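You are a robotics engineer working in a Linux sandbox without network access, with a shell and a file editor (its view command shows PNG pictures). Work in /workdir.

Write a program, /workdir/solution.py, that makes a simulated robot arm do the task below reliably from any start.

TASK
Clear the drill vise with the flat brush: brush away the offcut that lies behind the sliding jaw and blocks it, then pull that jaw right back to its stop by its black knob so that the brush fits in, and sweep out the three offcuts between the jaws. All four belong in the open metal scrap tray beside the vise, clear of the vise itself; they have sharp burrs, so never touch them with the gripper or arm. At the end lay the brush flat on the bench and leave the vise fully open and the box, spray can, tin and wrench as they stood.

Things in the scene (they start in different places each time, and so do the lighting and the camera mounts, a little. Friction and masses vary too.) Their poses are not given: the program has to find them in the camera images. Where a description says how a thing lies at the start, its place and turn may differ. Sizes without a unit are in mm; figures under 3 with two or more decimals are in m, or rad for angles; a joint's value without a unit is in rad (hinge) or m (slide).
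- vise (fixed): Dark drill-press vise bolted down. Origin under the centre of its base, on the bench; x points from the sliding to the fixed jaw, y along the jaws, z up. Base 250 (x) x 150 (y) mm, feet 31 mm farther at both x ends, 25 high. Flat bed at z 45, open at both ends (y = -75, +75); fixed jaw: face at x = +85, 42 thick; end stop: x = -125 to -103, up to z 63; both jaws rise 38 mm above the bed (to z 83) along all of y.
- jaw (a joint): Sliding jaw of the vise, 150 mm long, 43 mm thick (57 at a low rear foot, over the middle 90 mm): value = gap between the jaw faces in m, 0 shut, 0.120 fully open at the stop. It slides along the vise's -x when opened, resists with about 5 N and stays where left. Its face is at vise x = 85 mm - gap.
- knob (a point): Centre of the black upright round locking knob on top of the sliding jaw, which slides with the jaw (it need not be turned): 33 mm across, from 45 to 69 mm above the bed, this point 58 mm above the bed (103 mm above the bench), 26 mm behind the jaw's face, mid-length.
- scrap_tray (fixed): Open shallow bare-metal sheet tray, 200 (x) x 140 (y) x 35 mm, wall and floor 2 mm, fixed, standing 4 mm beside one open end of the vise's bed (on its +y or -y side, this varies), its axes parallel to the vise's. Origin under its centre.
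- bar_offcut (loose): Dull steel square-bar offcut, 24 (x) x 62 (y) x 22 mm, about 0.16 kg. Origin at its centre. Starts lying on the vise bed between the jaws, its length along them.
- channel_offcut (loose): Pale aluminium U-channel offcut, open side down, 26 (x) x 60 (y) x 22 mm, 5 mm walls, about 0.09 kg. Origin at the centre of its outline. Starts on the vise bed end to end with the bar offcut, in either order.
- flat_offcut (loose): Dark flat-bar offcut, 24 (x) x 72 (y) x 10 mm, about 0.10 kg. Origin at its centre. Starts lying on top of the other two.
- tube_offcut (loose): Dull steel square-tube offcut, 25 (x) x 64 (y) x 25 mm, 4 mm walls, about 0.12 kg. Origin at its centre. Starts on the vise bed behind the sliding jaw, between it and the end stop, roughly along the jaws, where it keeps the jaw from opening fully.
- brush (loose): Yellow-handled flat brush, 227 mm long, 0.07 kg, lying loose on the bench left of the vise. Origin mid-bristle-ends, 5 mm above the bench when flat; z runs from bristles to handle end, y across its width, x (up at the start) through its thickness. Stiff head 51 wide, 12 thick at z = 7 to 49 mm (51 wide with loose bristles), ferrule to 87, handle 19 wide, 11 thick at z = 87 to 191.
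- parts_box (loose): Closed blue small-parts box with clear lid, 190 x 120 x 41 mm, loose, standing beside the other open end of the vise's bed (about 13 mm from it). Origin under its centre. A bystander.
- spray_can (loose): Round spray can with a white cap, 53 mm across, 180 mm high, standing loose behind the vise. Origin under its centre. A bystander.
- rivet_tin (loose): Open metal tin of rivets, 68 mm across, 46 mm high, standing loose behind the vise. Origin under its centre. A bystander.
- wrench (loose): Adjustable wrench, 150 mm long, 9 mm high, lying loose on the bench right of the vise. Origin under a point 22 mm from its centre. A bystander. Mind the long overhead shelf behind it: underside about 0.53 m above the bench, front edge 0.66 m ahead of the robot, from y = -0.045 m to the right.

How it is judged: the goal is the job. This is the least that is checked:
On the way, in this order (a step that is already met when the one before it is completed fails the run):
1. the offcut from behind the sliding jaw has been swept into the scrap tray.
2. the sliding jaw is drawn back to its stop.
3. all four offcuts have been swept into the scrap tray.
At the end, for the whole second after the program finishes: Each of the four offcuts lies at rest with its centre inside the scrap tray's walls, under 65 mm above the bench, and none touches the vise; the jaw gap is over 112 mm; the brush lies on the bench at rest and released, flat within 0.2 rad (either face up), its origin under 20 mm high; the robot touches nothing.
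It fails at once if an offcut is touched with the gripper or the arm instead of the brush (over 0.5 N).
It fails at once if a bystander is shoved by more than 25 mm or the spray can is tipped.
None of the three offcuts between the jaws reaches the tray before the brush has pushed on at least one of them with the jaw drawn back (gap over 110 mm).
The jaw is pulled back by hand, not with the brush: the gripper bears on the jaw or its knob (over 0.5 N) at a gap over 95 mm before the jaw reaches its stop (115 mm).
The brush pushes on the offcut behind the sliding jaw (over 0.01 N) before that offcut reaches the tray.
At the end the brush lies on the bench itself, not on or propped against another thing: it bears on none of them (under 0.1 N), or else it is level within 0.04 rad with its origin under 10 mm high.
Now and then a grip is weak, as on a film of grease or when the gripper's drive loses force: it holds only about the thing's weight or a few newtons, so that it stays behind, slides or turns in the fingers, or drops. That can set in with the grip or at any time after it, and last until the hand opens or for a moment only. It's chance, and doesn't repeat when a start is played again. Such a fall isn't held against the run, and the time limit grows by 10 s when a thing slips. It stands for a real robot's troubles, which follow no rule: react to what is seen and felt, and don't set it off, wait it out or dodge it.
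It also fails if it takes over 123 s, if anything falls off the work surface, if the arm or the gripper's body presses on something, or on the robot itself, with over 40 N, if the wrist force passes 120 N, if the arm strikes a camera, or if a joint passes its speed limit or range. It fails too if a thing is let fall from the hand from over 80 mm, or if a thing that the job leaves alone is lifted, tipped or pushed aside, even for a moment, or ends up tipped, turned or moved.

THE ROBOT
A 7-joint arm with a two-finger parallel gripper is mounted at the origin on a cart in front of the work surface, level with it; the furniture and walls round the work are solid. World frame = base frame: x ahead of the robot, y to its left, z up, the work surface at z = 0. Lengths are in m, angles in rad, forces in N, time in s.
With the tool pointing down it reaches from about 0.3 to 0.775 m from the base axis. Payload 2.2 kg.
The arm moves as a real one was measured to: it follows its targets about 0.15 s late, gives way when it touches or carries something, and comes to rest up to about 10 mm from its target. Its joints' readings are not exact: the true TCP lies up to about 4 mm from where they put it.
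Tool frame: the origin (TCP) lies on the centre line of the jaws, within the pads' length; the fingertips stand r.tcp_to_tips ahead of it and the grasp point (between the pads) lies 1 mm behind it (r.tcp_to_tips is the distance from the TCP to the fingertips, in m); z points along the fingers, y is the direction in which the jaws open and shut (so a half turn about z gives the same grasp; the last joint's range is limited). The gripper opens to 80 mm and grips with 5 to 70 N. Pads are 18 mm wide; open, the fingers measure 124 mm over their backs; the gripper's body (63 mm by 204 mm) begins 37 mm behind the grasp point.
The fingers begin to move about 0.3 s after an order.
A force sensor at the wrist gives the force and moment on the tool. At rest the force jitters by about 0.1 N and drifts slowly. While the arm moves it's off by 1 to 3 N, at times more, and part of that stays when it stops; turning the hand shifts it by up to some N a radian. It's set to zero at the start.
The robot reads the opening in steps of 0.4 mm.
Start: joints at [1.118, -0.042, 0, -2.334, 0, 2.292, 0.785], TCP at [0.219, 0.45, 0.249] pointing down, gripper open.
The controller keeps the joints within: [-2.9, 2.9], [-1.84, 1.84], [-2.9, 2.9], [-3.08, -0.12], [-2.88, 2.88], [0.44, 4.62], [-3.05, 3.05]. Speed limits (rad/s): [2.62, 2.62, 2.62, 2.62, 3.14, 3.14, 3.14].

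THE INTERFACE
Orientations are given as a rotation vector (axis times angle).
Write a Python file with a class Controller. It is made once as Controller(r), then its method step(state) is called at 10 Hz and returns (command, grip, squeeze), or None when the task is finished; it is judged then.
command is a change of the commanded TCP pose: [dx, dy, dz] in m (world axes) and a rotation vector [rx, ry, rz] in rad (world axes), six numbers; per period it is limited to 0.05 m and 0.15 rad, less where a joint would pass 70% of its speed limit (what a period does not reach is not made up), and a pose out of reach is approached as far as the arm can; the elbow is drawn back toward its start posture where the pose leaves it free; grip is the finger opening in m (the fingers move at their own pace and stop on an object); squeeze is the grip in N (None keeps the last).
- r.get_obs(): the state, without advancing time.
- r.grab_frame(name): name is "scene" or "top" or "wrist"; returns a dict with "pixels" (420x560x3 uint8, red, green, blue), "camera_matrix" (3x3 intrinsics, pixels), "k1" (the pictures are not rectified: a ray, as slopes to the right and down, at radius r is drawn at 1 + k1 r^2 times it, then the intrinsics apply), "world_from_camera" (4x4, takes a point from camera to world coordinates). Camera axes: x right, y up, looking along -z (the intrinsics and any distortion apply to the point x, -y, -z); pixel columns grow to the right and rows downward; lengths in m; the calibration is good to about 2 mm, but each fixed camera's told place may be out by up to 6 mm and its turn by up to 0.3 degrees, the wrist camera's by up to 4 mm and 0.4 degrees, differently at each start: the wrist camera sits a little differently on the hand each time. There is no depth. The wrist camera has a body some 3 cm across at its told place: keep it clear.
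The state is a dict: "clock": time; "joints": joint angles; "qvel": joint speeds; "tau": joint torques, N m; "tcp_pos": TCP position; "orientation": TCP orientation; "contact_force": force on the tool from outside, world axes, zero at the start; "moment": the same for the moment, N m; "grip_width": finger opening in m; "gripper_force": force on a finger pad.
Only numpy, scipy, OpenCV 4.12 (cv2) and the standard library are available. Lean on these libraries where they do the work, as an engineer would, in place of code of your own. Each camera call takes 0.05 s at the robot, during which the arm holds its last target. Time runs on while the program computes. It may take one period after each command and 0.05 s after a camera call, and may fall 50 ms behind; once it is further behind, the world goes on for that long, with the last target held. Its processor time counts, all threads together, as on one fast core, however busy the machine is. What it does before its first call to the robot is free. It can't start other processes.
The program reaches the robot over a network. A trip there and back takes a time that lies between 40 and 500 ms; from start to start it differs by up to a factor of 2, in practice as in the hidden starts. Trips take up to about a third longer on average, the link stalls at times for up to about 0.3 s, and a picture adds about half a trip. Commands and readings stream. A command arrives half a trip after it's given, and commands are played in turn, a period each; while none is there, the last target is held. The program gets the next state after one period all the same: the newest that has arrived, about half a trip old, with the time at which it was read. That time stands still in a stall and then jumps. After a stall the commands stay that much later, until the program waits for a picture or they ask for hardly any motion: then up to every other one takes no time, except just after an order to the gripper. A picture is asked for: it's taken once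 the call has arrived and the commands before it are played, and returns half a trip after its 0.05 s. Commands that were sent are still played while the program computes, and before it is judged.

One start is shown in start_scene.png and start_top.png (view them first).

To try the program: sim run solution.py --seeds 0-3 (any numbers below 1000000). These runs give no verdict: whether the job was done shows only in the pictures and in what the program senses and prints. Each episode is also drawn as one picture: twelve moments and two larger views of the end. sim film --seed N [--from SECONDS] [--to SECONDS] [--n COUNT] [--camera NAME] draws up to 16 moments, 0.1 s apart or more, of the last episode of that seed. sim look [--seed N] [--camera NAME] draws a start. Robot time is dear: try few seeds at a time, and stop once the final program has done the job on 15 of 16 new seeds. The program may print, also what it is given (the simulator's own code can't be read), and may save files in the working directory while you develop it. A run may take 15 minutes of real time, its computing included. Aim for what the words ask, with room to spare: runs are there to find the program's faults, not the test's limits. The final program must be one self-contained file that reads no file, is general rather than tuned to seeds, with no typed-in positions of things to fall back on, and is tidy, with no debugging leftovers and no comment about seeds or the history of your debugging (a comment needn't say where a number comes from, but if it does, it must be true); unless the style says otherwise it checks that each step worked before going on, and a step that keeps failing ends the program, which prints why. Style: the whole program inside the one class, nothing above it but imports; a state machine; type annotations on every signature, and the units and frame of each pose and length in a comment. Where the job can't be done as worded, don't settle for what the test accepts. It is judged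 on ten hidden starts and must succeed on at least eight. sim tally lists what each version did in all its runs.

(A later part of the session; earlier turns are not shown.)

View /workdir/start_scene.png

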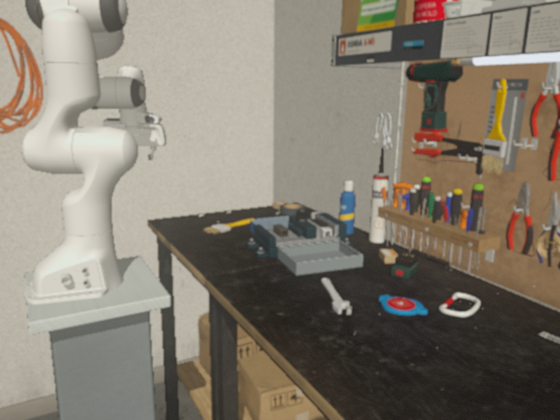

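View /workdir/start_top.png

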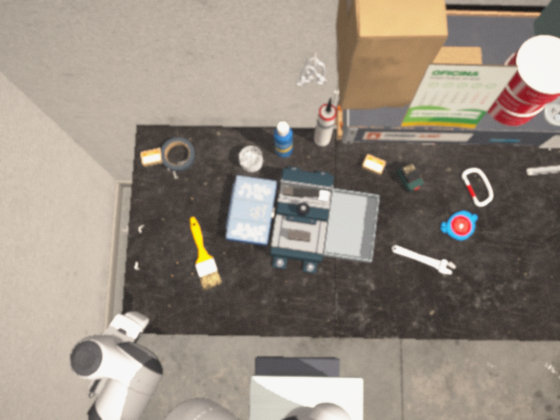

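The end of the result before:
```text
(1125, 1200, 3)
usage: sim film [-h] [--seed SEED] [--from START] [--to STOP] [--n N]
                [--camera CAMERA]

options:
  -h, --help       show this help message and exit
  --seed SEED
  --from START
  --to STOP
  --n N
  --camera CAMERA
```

```bash
cd /workdir && cat > dev/ends.py <<'E'
import cv2,sys,glob,numpy as np
rows=[]
for s in sys.argv[1:]:
    f=sorted(glob.glob(f'/workdir/pics/film_*_{s}.png'),key=lambda p:int(p.split('_')[-2]))[-1]
    im=cv2.imread(f)
    w=im[675:1075,:600].copy(); t=im[725:1025,720:1170]
    a=im[75:195,80:260]; b=im[525:645,980:1160]
    d=np.clip(cv2.absdiff(a,b).astype(int)*3,0,255).astype(np.uint8)
    cv2.putText(w,s,(10,50),0,1,(0,0,255),2)
    rows.append(np.hstack([w,cv2.resize(t,(600,400)),cv2.resize(d,(600,400))]))
cv2.imwrite('/tmp/e.png',np.vstack(rows))
E
python3 dev/ends.py 300 301 302 303
```

View /tmp/e.png

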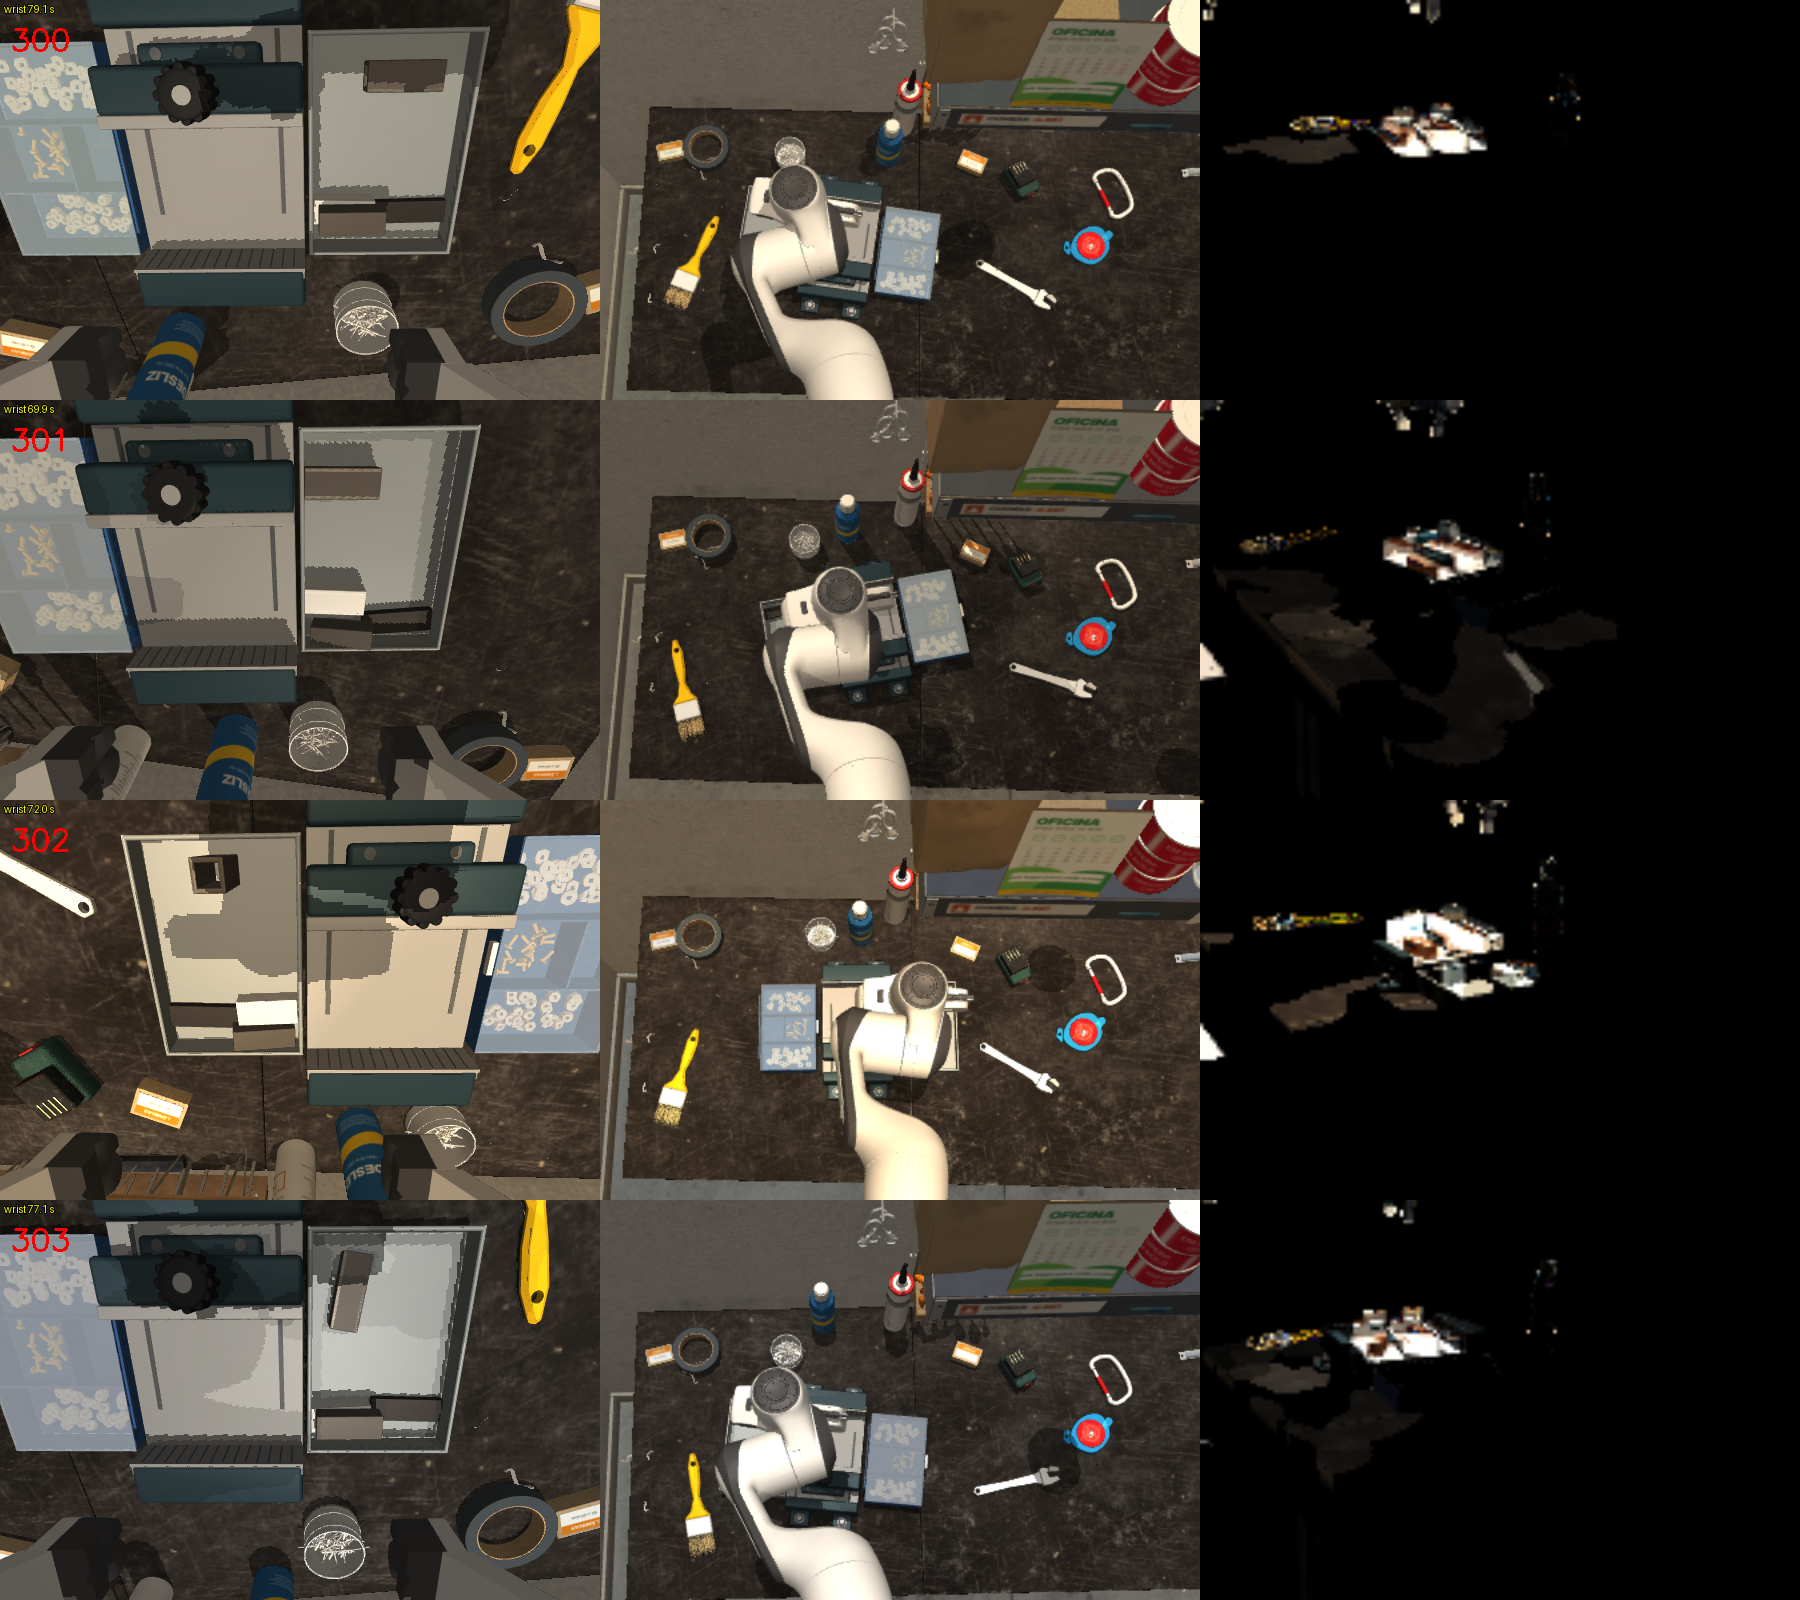

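```bash
cd /workdir && python3 - <<'E'
import cv2,numpy as np
out=[]
for s in (300,301,302,303):
    im=cv2.imread(f'pics/film_63_{s}.png')
    T=[im[225*(i//4):225*(i//4+1),300*(i%4):300*(i%4+1)].astype(int) for i in range(12)]
    r=(slice(90,125),slice(175,198))
    print(s,[int((np.abs(t[r]-T[-1][r]).max(2)>12).sum()) for t in T])
im=cv2.imread('pics/film_63_301.png')
cv2.imwrite('/tmp/z.png',cv2.resize(im[700:940,260:460],None,fx=4,fy=4,interpolation=cv2.INTER_CUBIC))
E
```

View /tmp/z.png

```text
300 [12, 0, 0, 0, 0, 0, 0, 0, 0, 82, 0, 0]
301 [8, 0, 0, 0, 0, 0, 0, 0, 0, 0, 0, 0]
302 [20, 6, 6, 6, 6, 6, 6, 6, 6, 6, 0, 0]
303 [14, 0, 0, 0, 0, 0, 0, 0, 0, 0, 0, 0]
```

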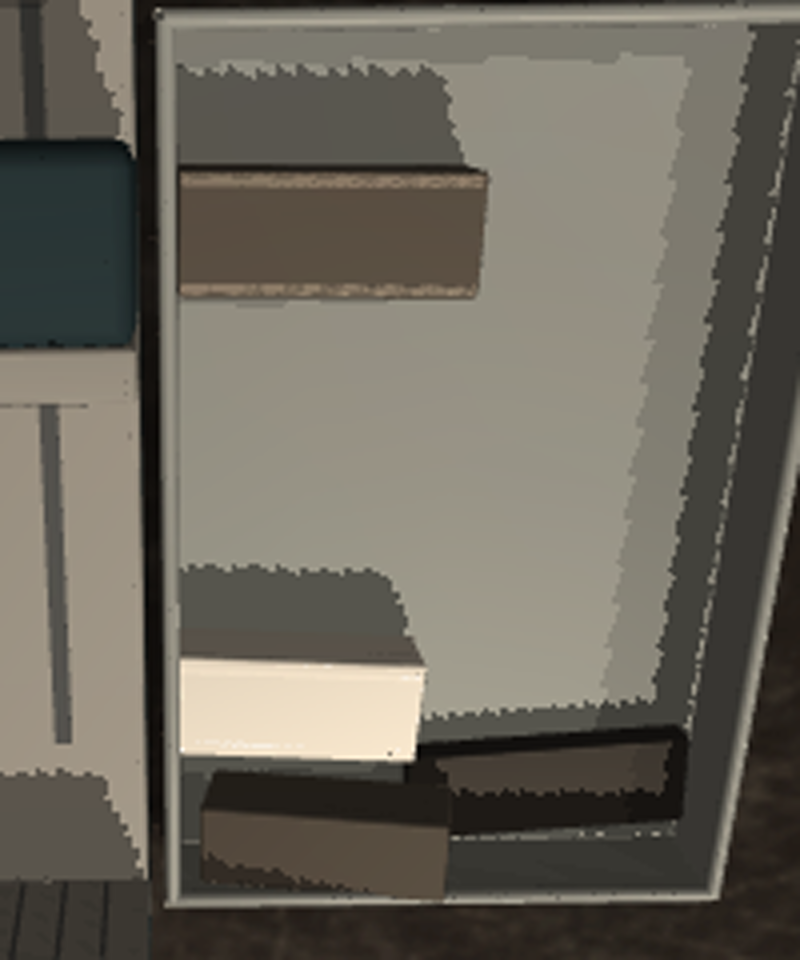

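```bash
cd /workdir && python3 - <<'E'
import cv2,numpy as np
im=cv2.imread('pics/film_63_302.png')
T=[im[225*(i//4):225*(i//4+1),300*(i%4):300*(i%4+1)].astype(int) for i in range(12)]
r=(slice(90,125),slice(175,198))
print(np.argwhere(np.abs(T[1][r]-T[-1][r]).max(2)>12)+[90,175])
c=(slice(85,145),slice(150,215))
cv2.imwrite('/tmp/z.png',cv2.resize(np.hstack([T[1][c],T[-1][c]]).astype(np.uint8),None,fx=8,fy=8,interpolation=cv2.INTER_NEAREST))
E
sim run solution.py --seeds 304-307 | grep -v drawn; python3 dev/ends.py 304 305 306 307
```

View /tmp/z.png

View /tmp/e.png

```text
[[123 175]
 [124 176]
 [124 177]
 [124 178]
 [124 179]
 [124 180]]
seed 304: ran (77.94 s, 0.16 s of it while the program computed)
  peaks (forces smoothed over 0.04 s; joint_speed as a share of its limit): {'wrist_N': 18.92, 'joint_speed': 0.51}
  printed:
    50.1 s: no firm grip on the brush
    Done: the vise is clear and open.
seed 305: ran (70.7 s, 0.19 s of it while the program computed)
  peaks (forces smoothed over 0.04 s; joint_speed as a share of its limit): {'wrist_N': 15.04, 'joint_speed': 0.46}
  printed:
    Done: the vise is clear and open.
seed 306: ran (69.35 s, 0.18 s of it while the program computed)
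  peaks (forces smoothed over 0.04 s; joint_speed as a share of its limit): {'wrist_N': 18.68, 'joint_speed': 0.49}
  printed:
    Done: the vise is clear and open.
seed 307: ran (69.43 s, 0.13 s of it while the program computed)
  peaks (forces smoothed over 0.04 s; joint_speed as a share of its limit): {'wrist_N': 16.9, 'joint_speed': 0.49}
  printed:
    Done: the vise is clear and open.
4 run
```

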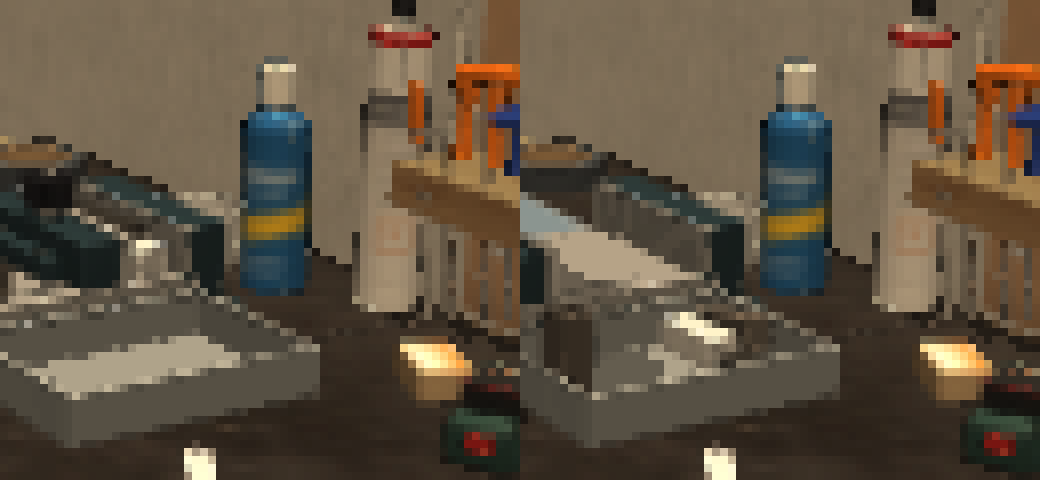

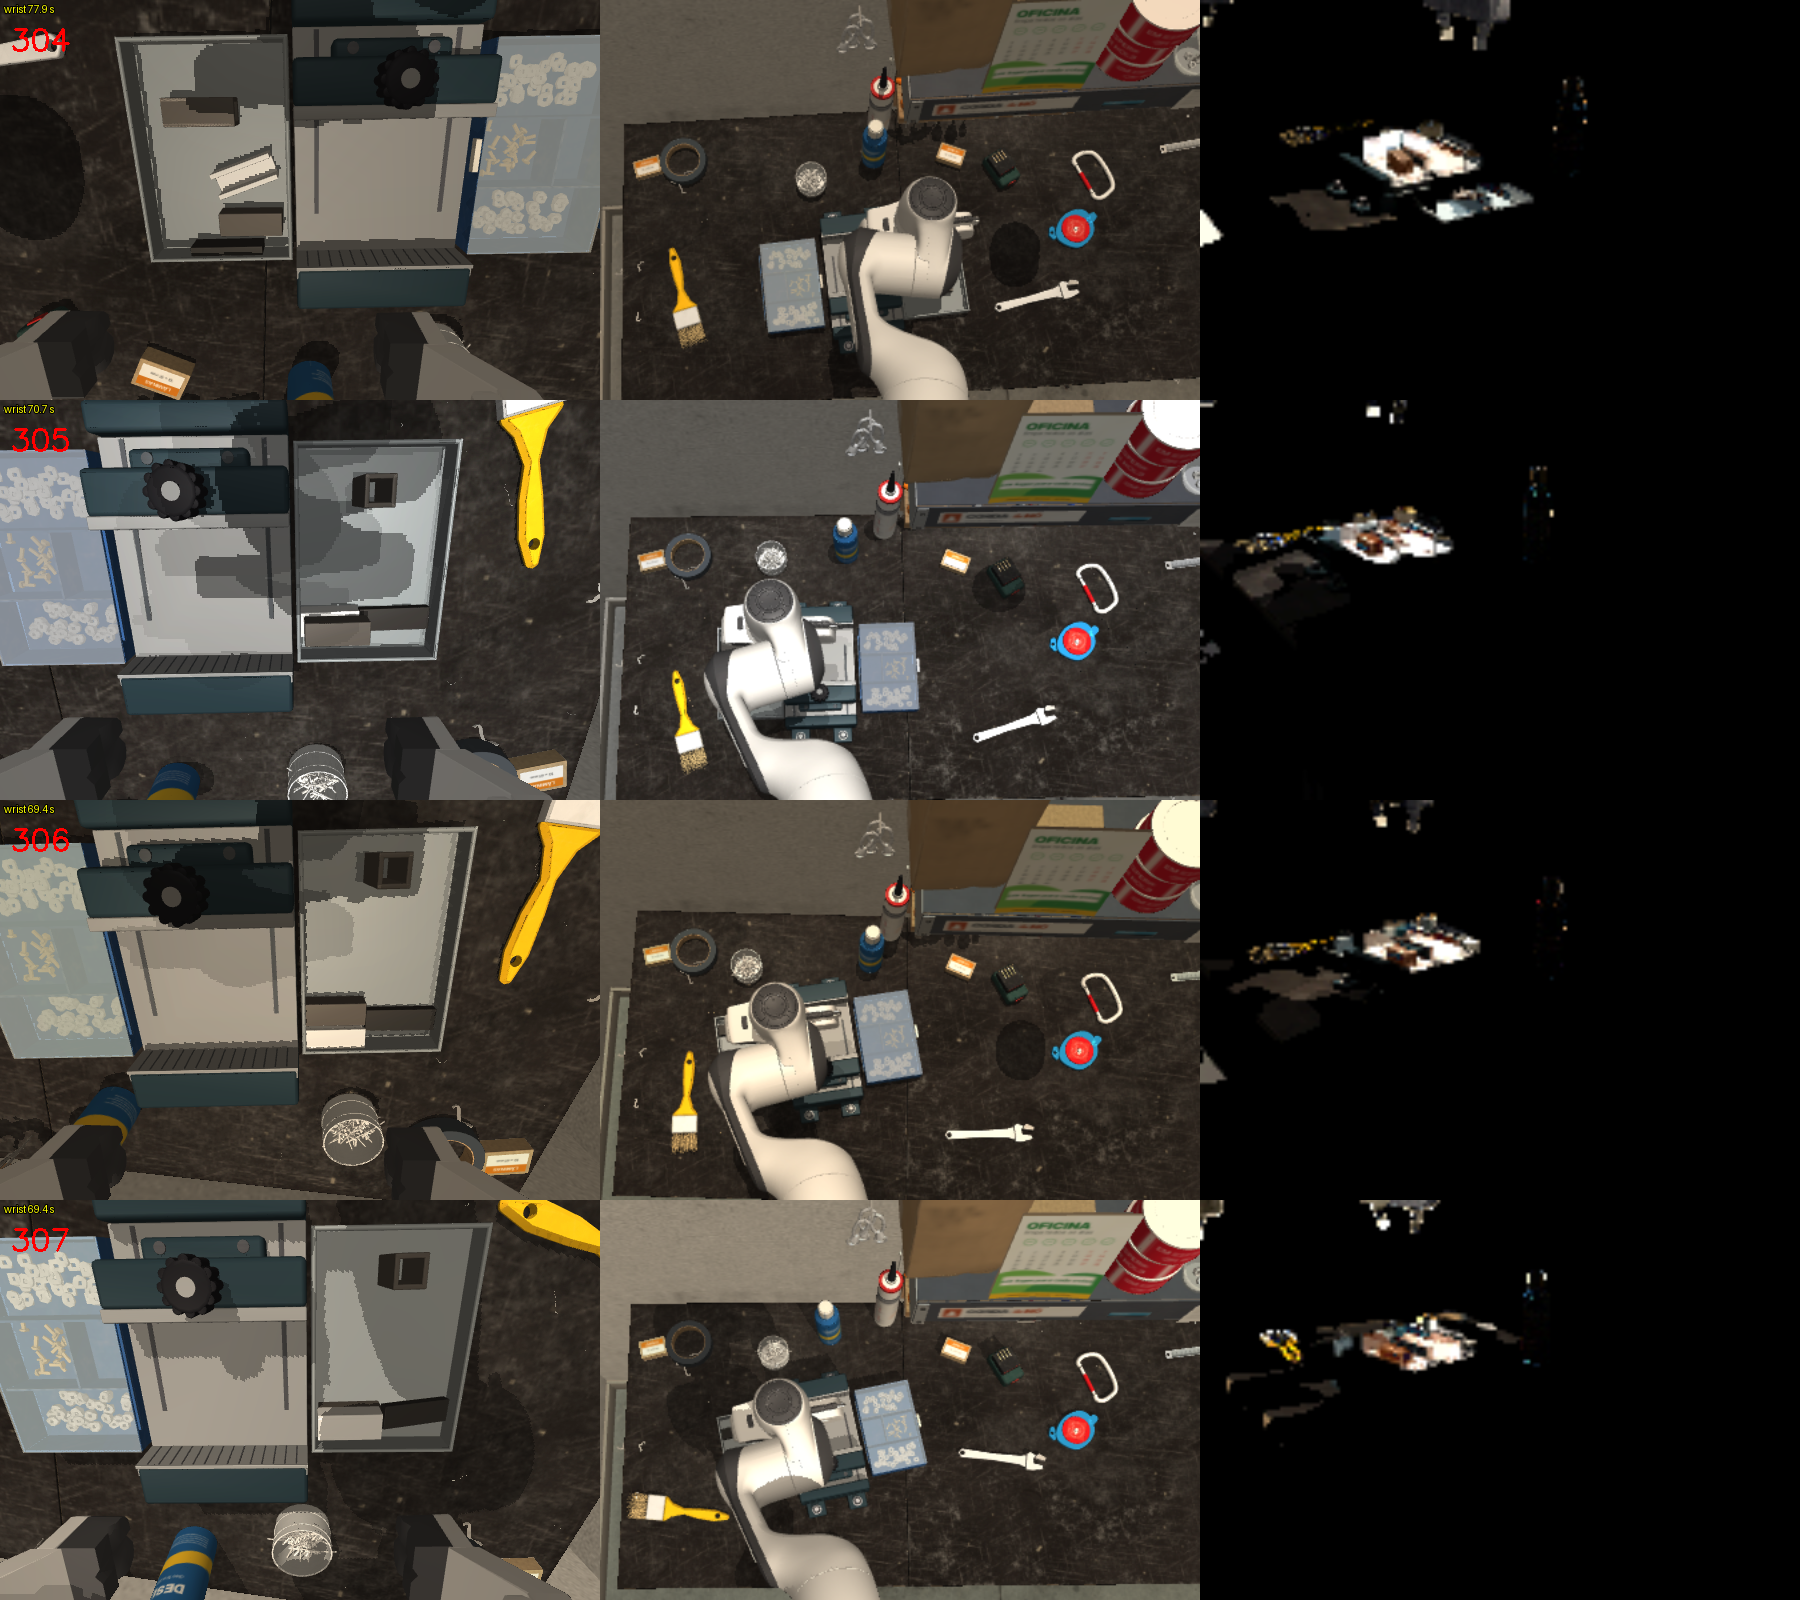

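```bash
cd /workdir && sed -i 's/a=im\[75:195,80:260\]/a=im[75:195,380:560]/' dev/ends.py && sim run solution.py --seeds 308-311 | grep -v drawn; python3 dev/ends.py 308 309 310 311
```

View /tmp/e.png

```text
seed 308: ran (81.13 s, 0.12 s of it while the program computed)
  peaks (forces smoothed over 0.04 s; joint_speed as a share of its limit): {'wrist_N': 23.52, 'joint_speed': 0.57}
  printed:
    Done: the vise is clear and open.
seed 309: ran (81.93 s, 0.07 s of it while the program computed)
  peaks (forces smoothed over 0.04 s; joint_speed as a share of its limit): {'wrist_N': 20.02, 'joint_speed': 0.45}
  printed:
    Done: the vise is clear and open.
seed 310: ran (68.12 s, 0.16 s of it while the program computed)
  peaks (forces smoothed over 0.04 s; joint_speed as a share of its limit): {'wrist_N': 19.86, 'joint_speed': 0.47}
  printed:
    Done: the vise is clear and open.
seed 311: ran (76.23 s, 0.23 s of it while the program computed)
  peaks (forces smoothed over 0.04 s; joint_speed as a share of its limit): {'wrist_N': 16.37, 'joint_speed': 0.49}
  printed:
    Done: the vise is clear and open.
4 run
```

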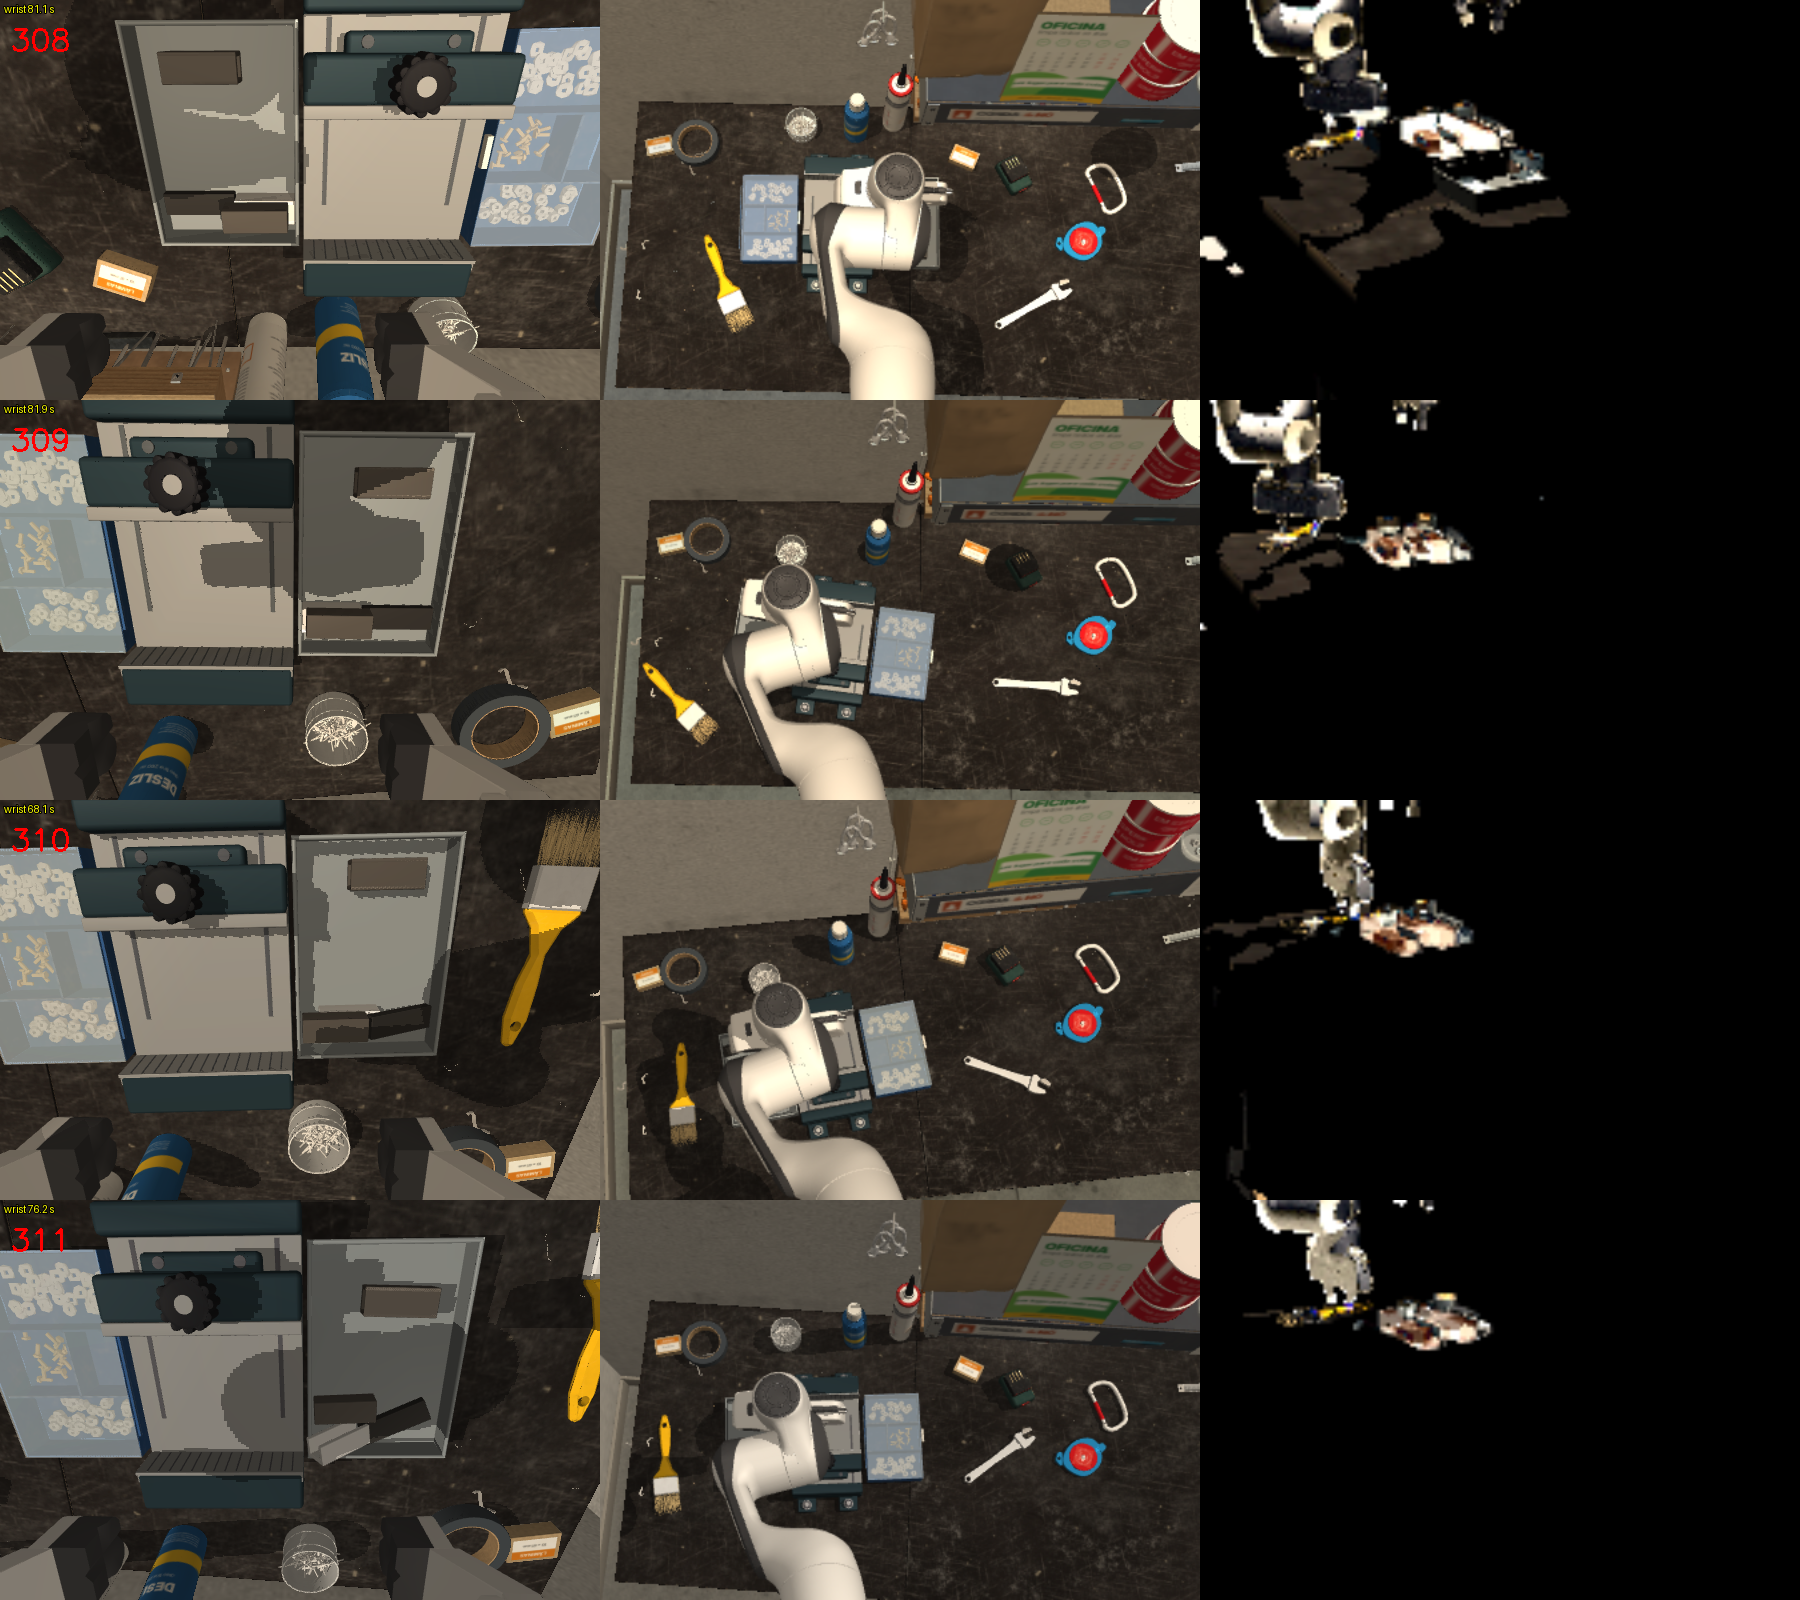

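```bash
cd /workdir && python3 - <<'E'
import cv2,numpy as np
o=[]
for s in (308,309,310,311):
    import glob
    im=cv2.imread(glob.glob(f'pics/film_*_{s}.png')[0])
    x=190 if s==308 else 275
    o.append(cv2.resize(im[850:950,x:x+140],None,fx=5,fy=5,interpolation=cv2.INTER_CUBIC))
cv2.imwrite('/tmp/z.png',np.vstack([np.hstack(o[:2]),np.hstack(o[2:])]))
E
sim run solution.py --seeds 312-315 | grep -v drawn; python3 dev/ends.py 312 313 314 315
```

View /tmp/z.png

View /tmp/e.png

```text
seed 312: ran (81.55 s, 0.08 s of it while the program computed)
  peaks (forces smoothed over 0.04 s; joint_speed as a share of its limit): {'wrist_N': 19.57, 'joint_speed': 0.5}
  printed:
    9.0 s: no firm grip on the brush
    Done: the vise is clear and open.
seed 313: ran (79.93 s, 0.15 s of it while the program computed)
  peaks (forces smoothed over 0.04 s; joint_speed as a share of its limit): {'wrist_N': 24.23, 'joint_speed': 0.51}
  printed:
    Done: the vise is clear and open.
seed 314: ran (82.46 s, 0.27 s of it while the program computed)
  peaks (forces smoothed over 0.04 s; joint_speed as a share of its limit): {'wrist_N': 23.4, 'joint_speed': 0.48}
  printed:
    Done: the vise is clear and open.
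seed 315: ran (73.81 s, 0.14 s of it while the program computed)
  peaks (forces smoothed over 0.04 s; joint_speed as a share of its limit): {'wrist_N': 13.5, 'joint_speed': 0.48}
  printed:
    47.5 s: no firm grip on the brush
    Done: the vise is clear and open.
4 run
```

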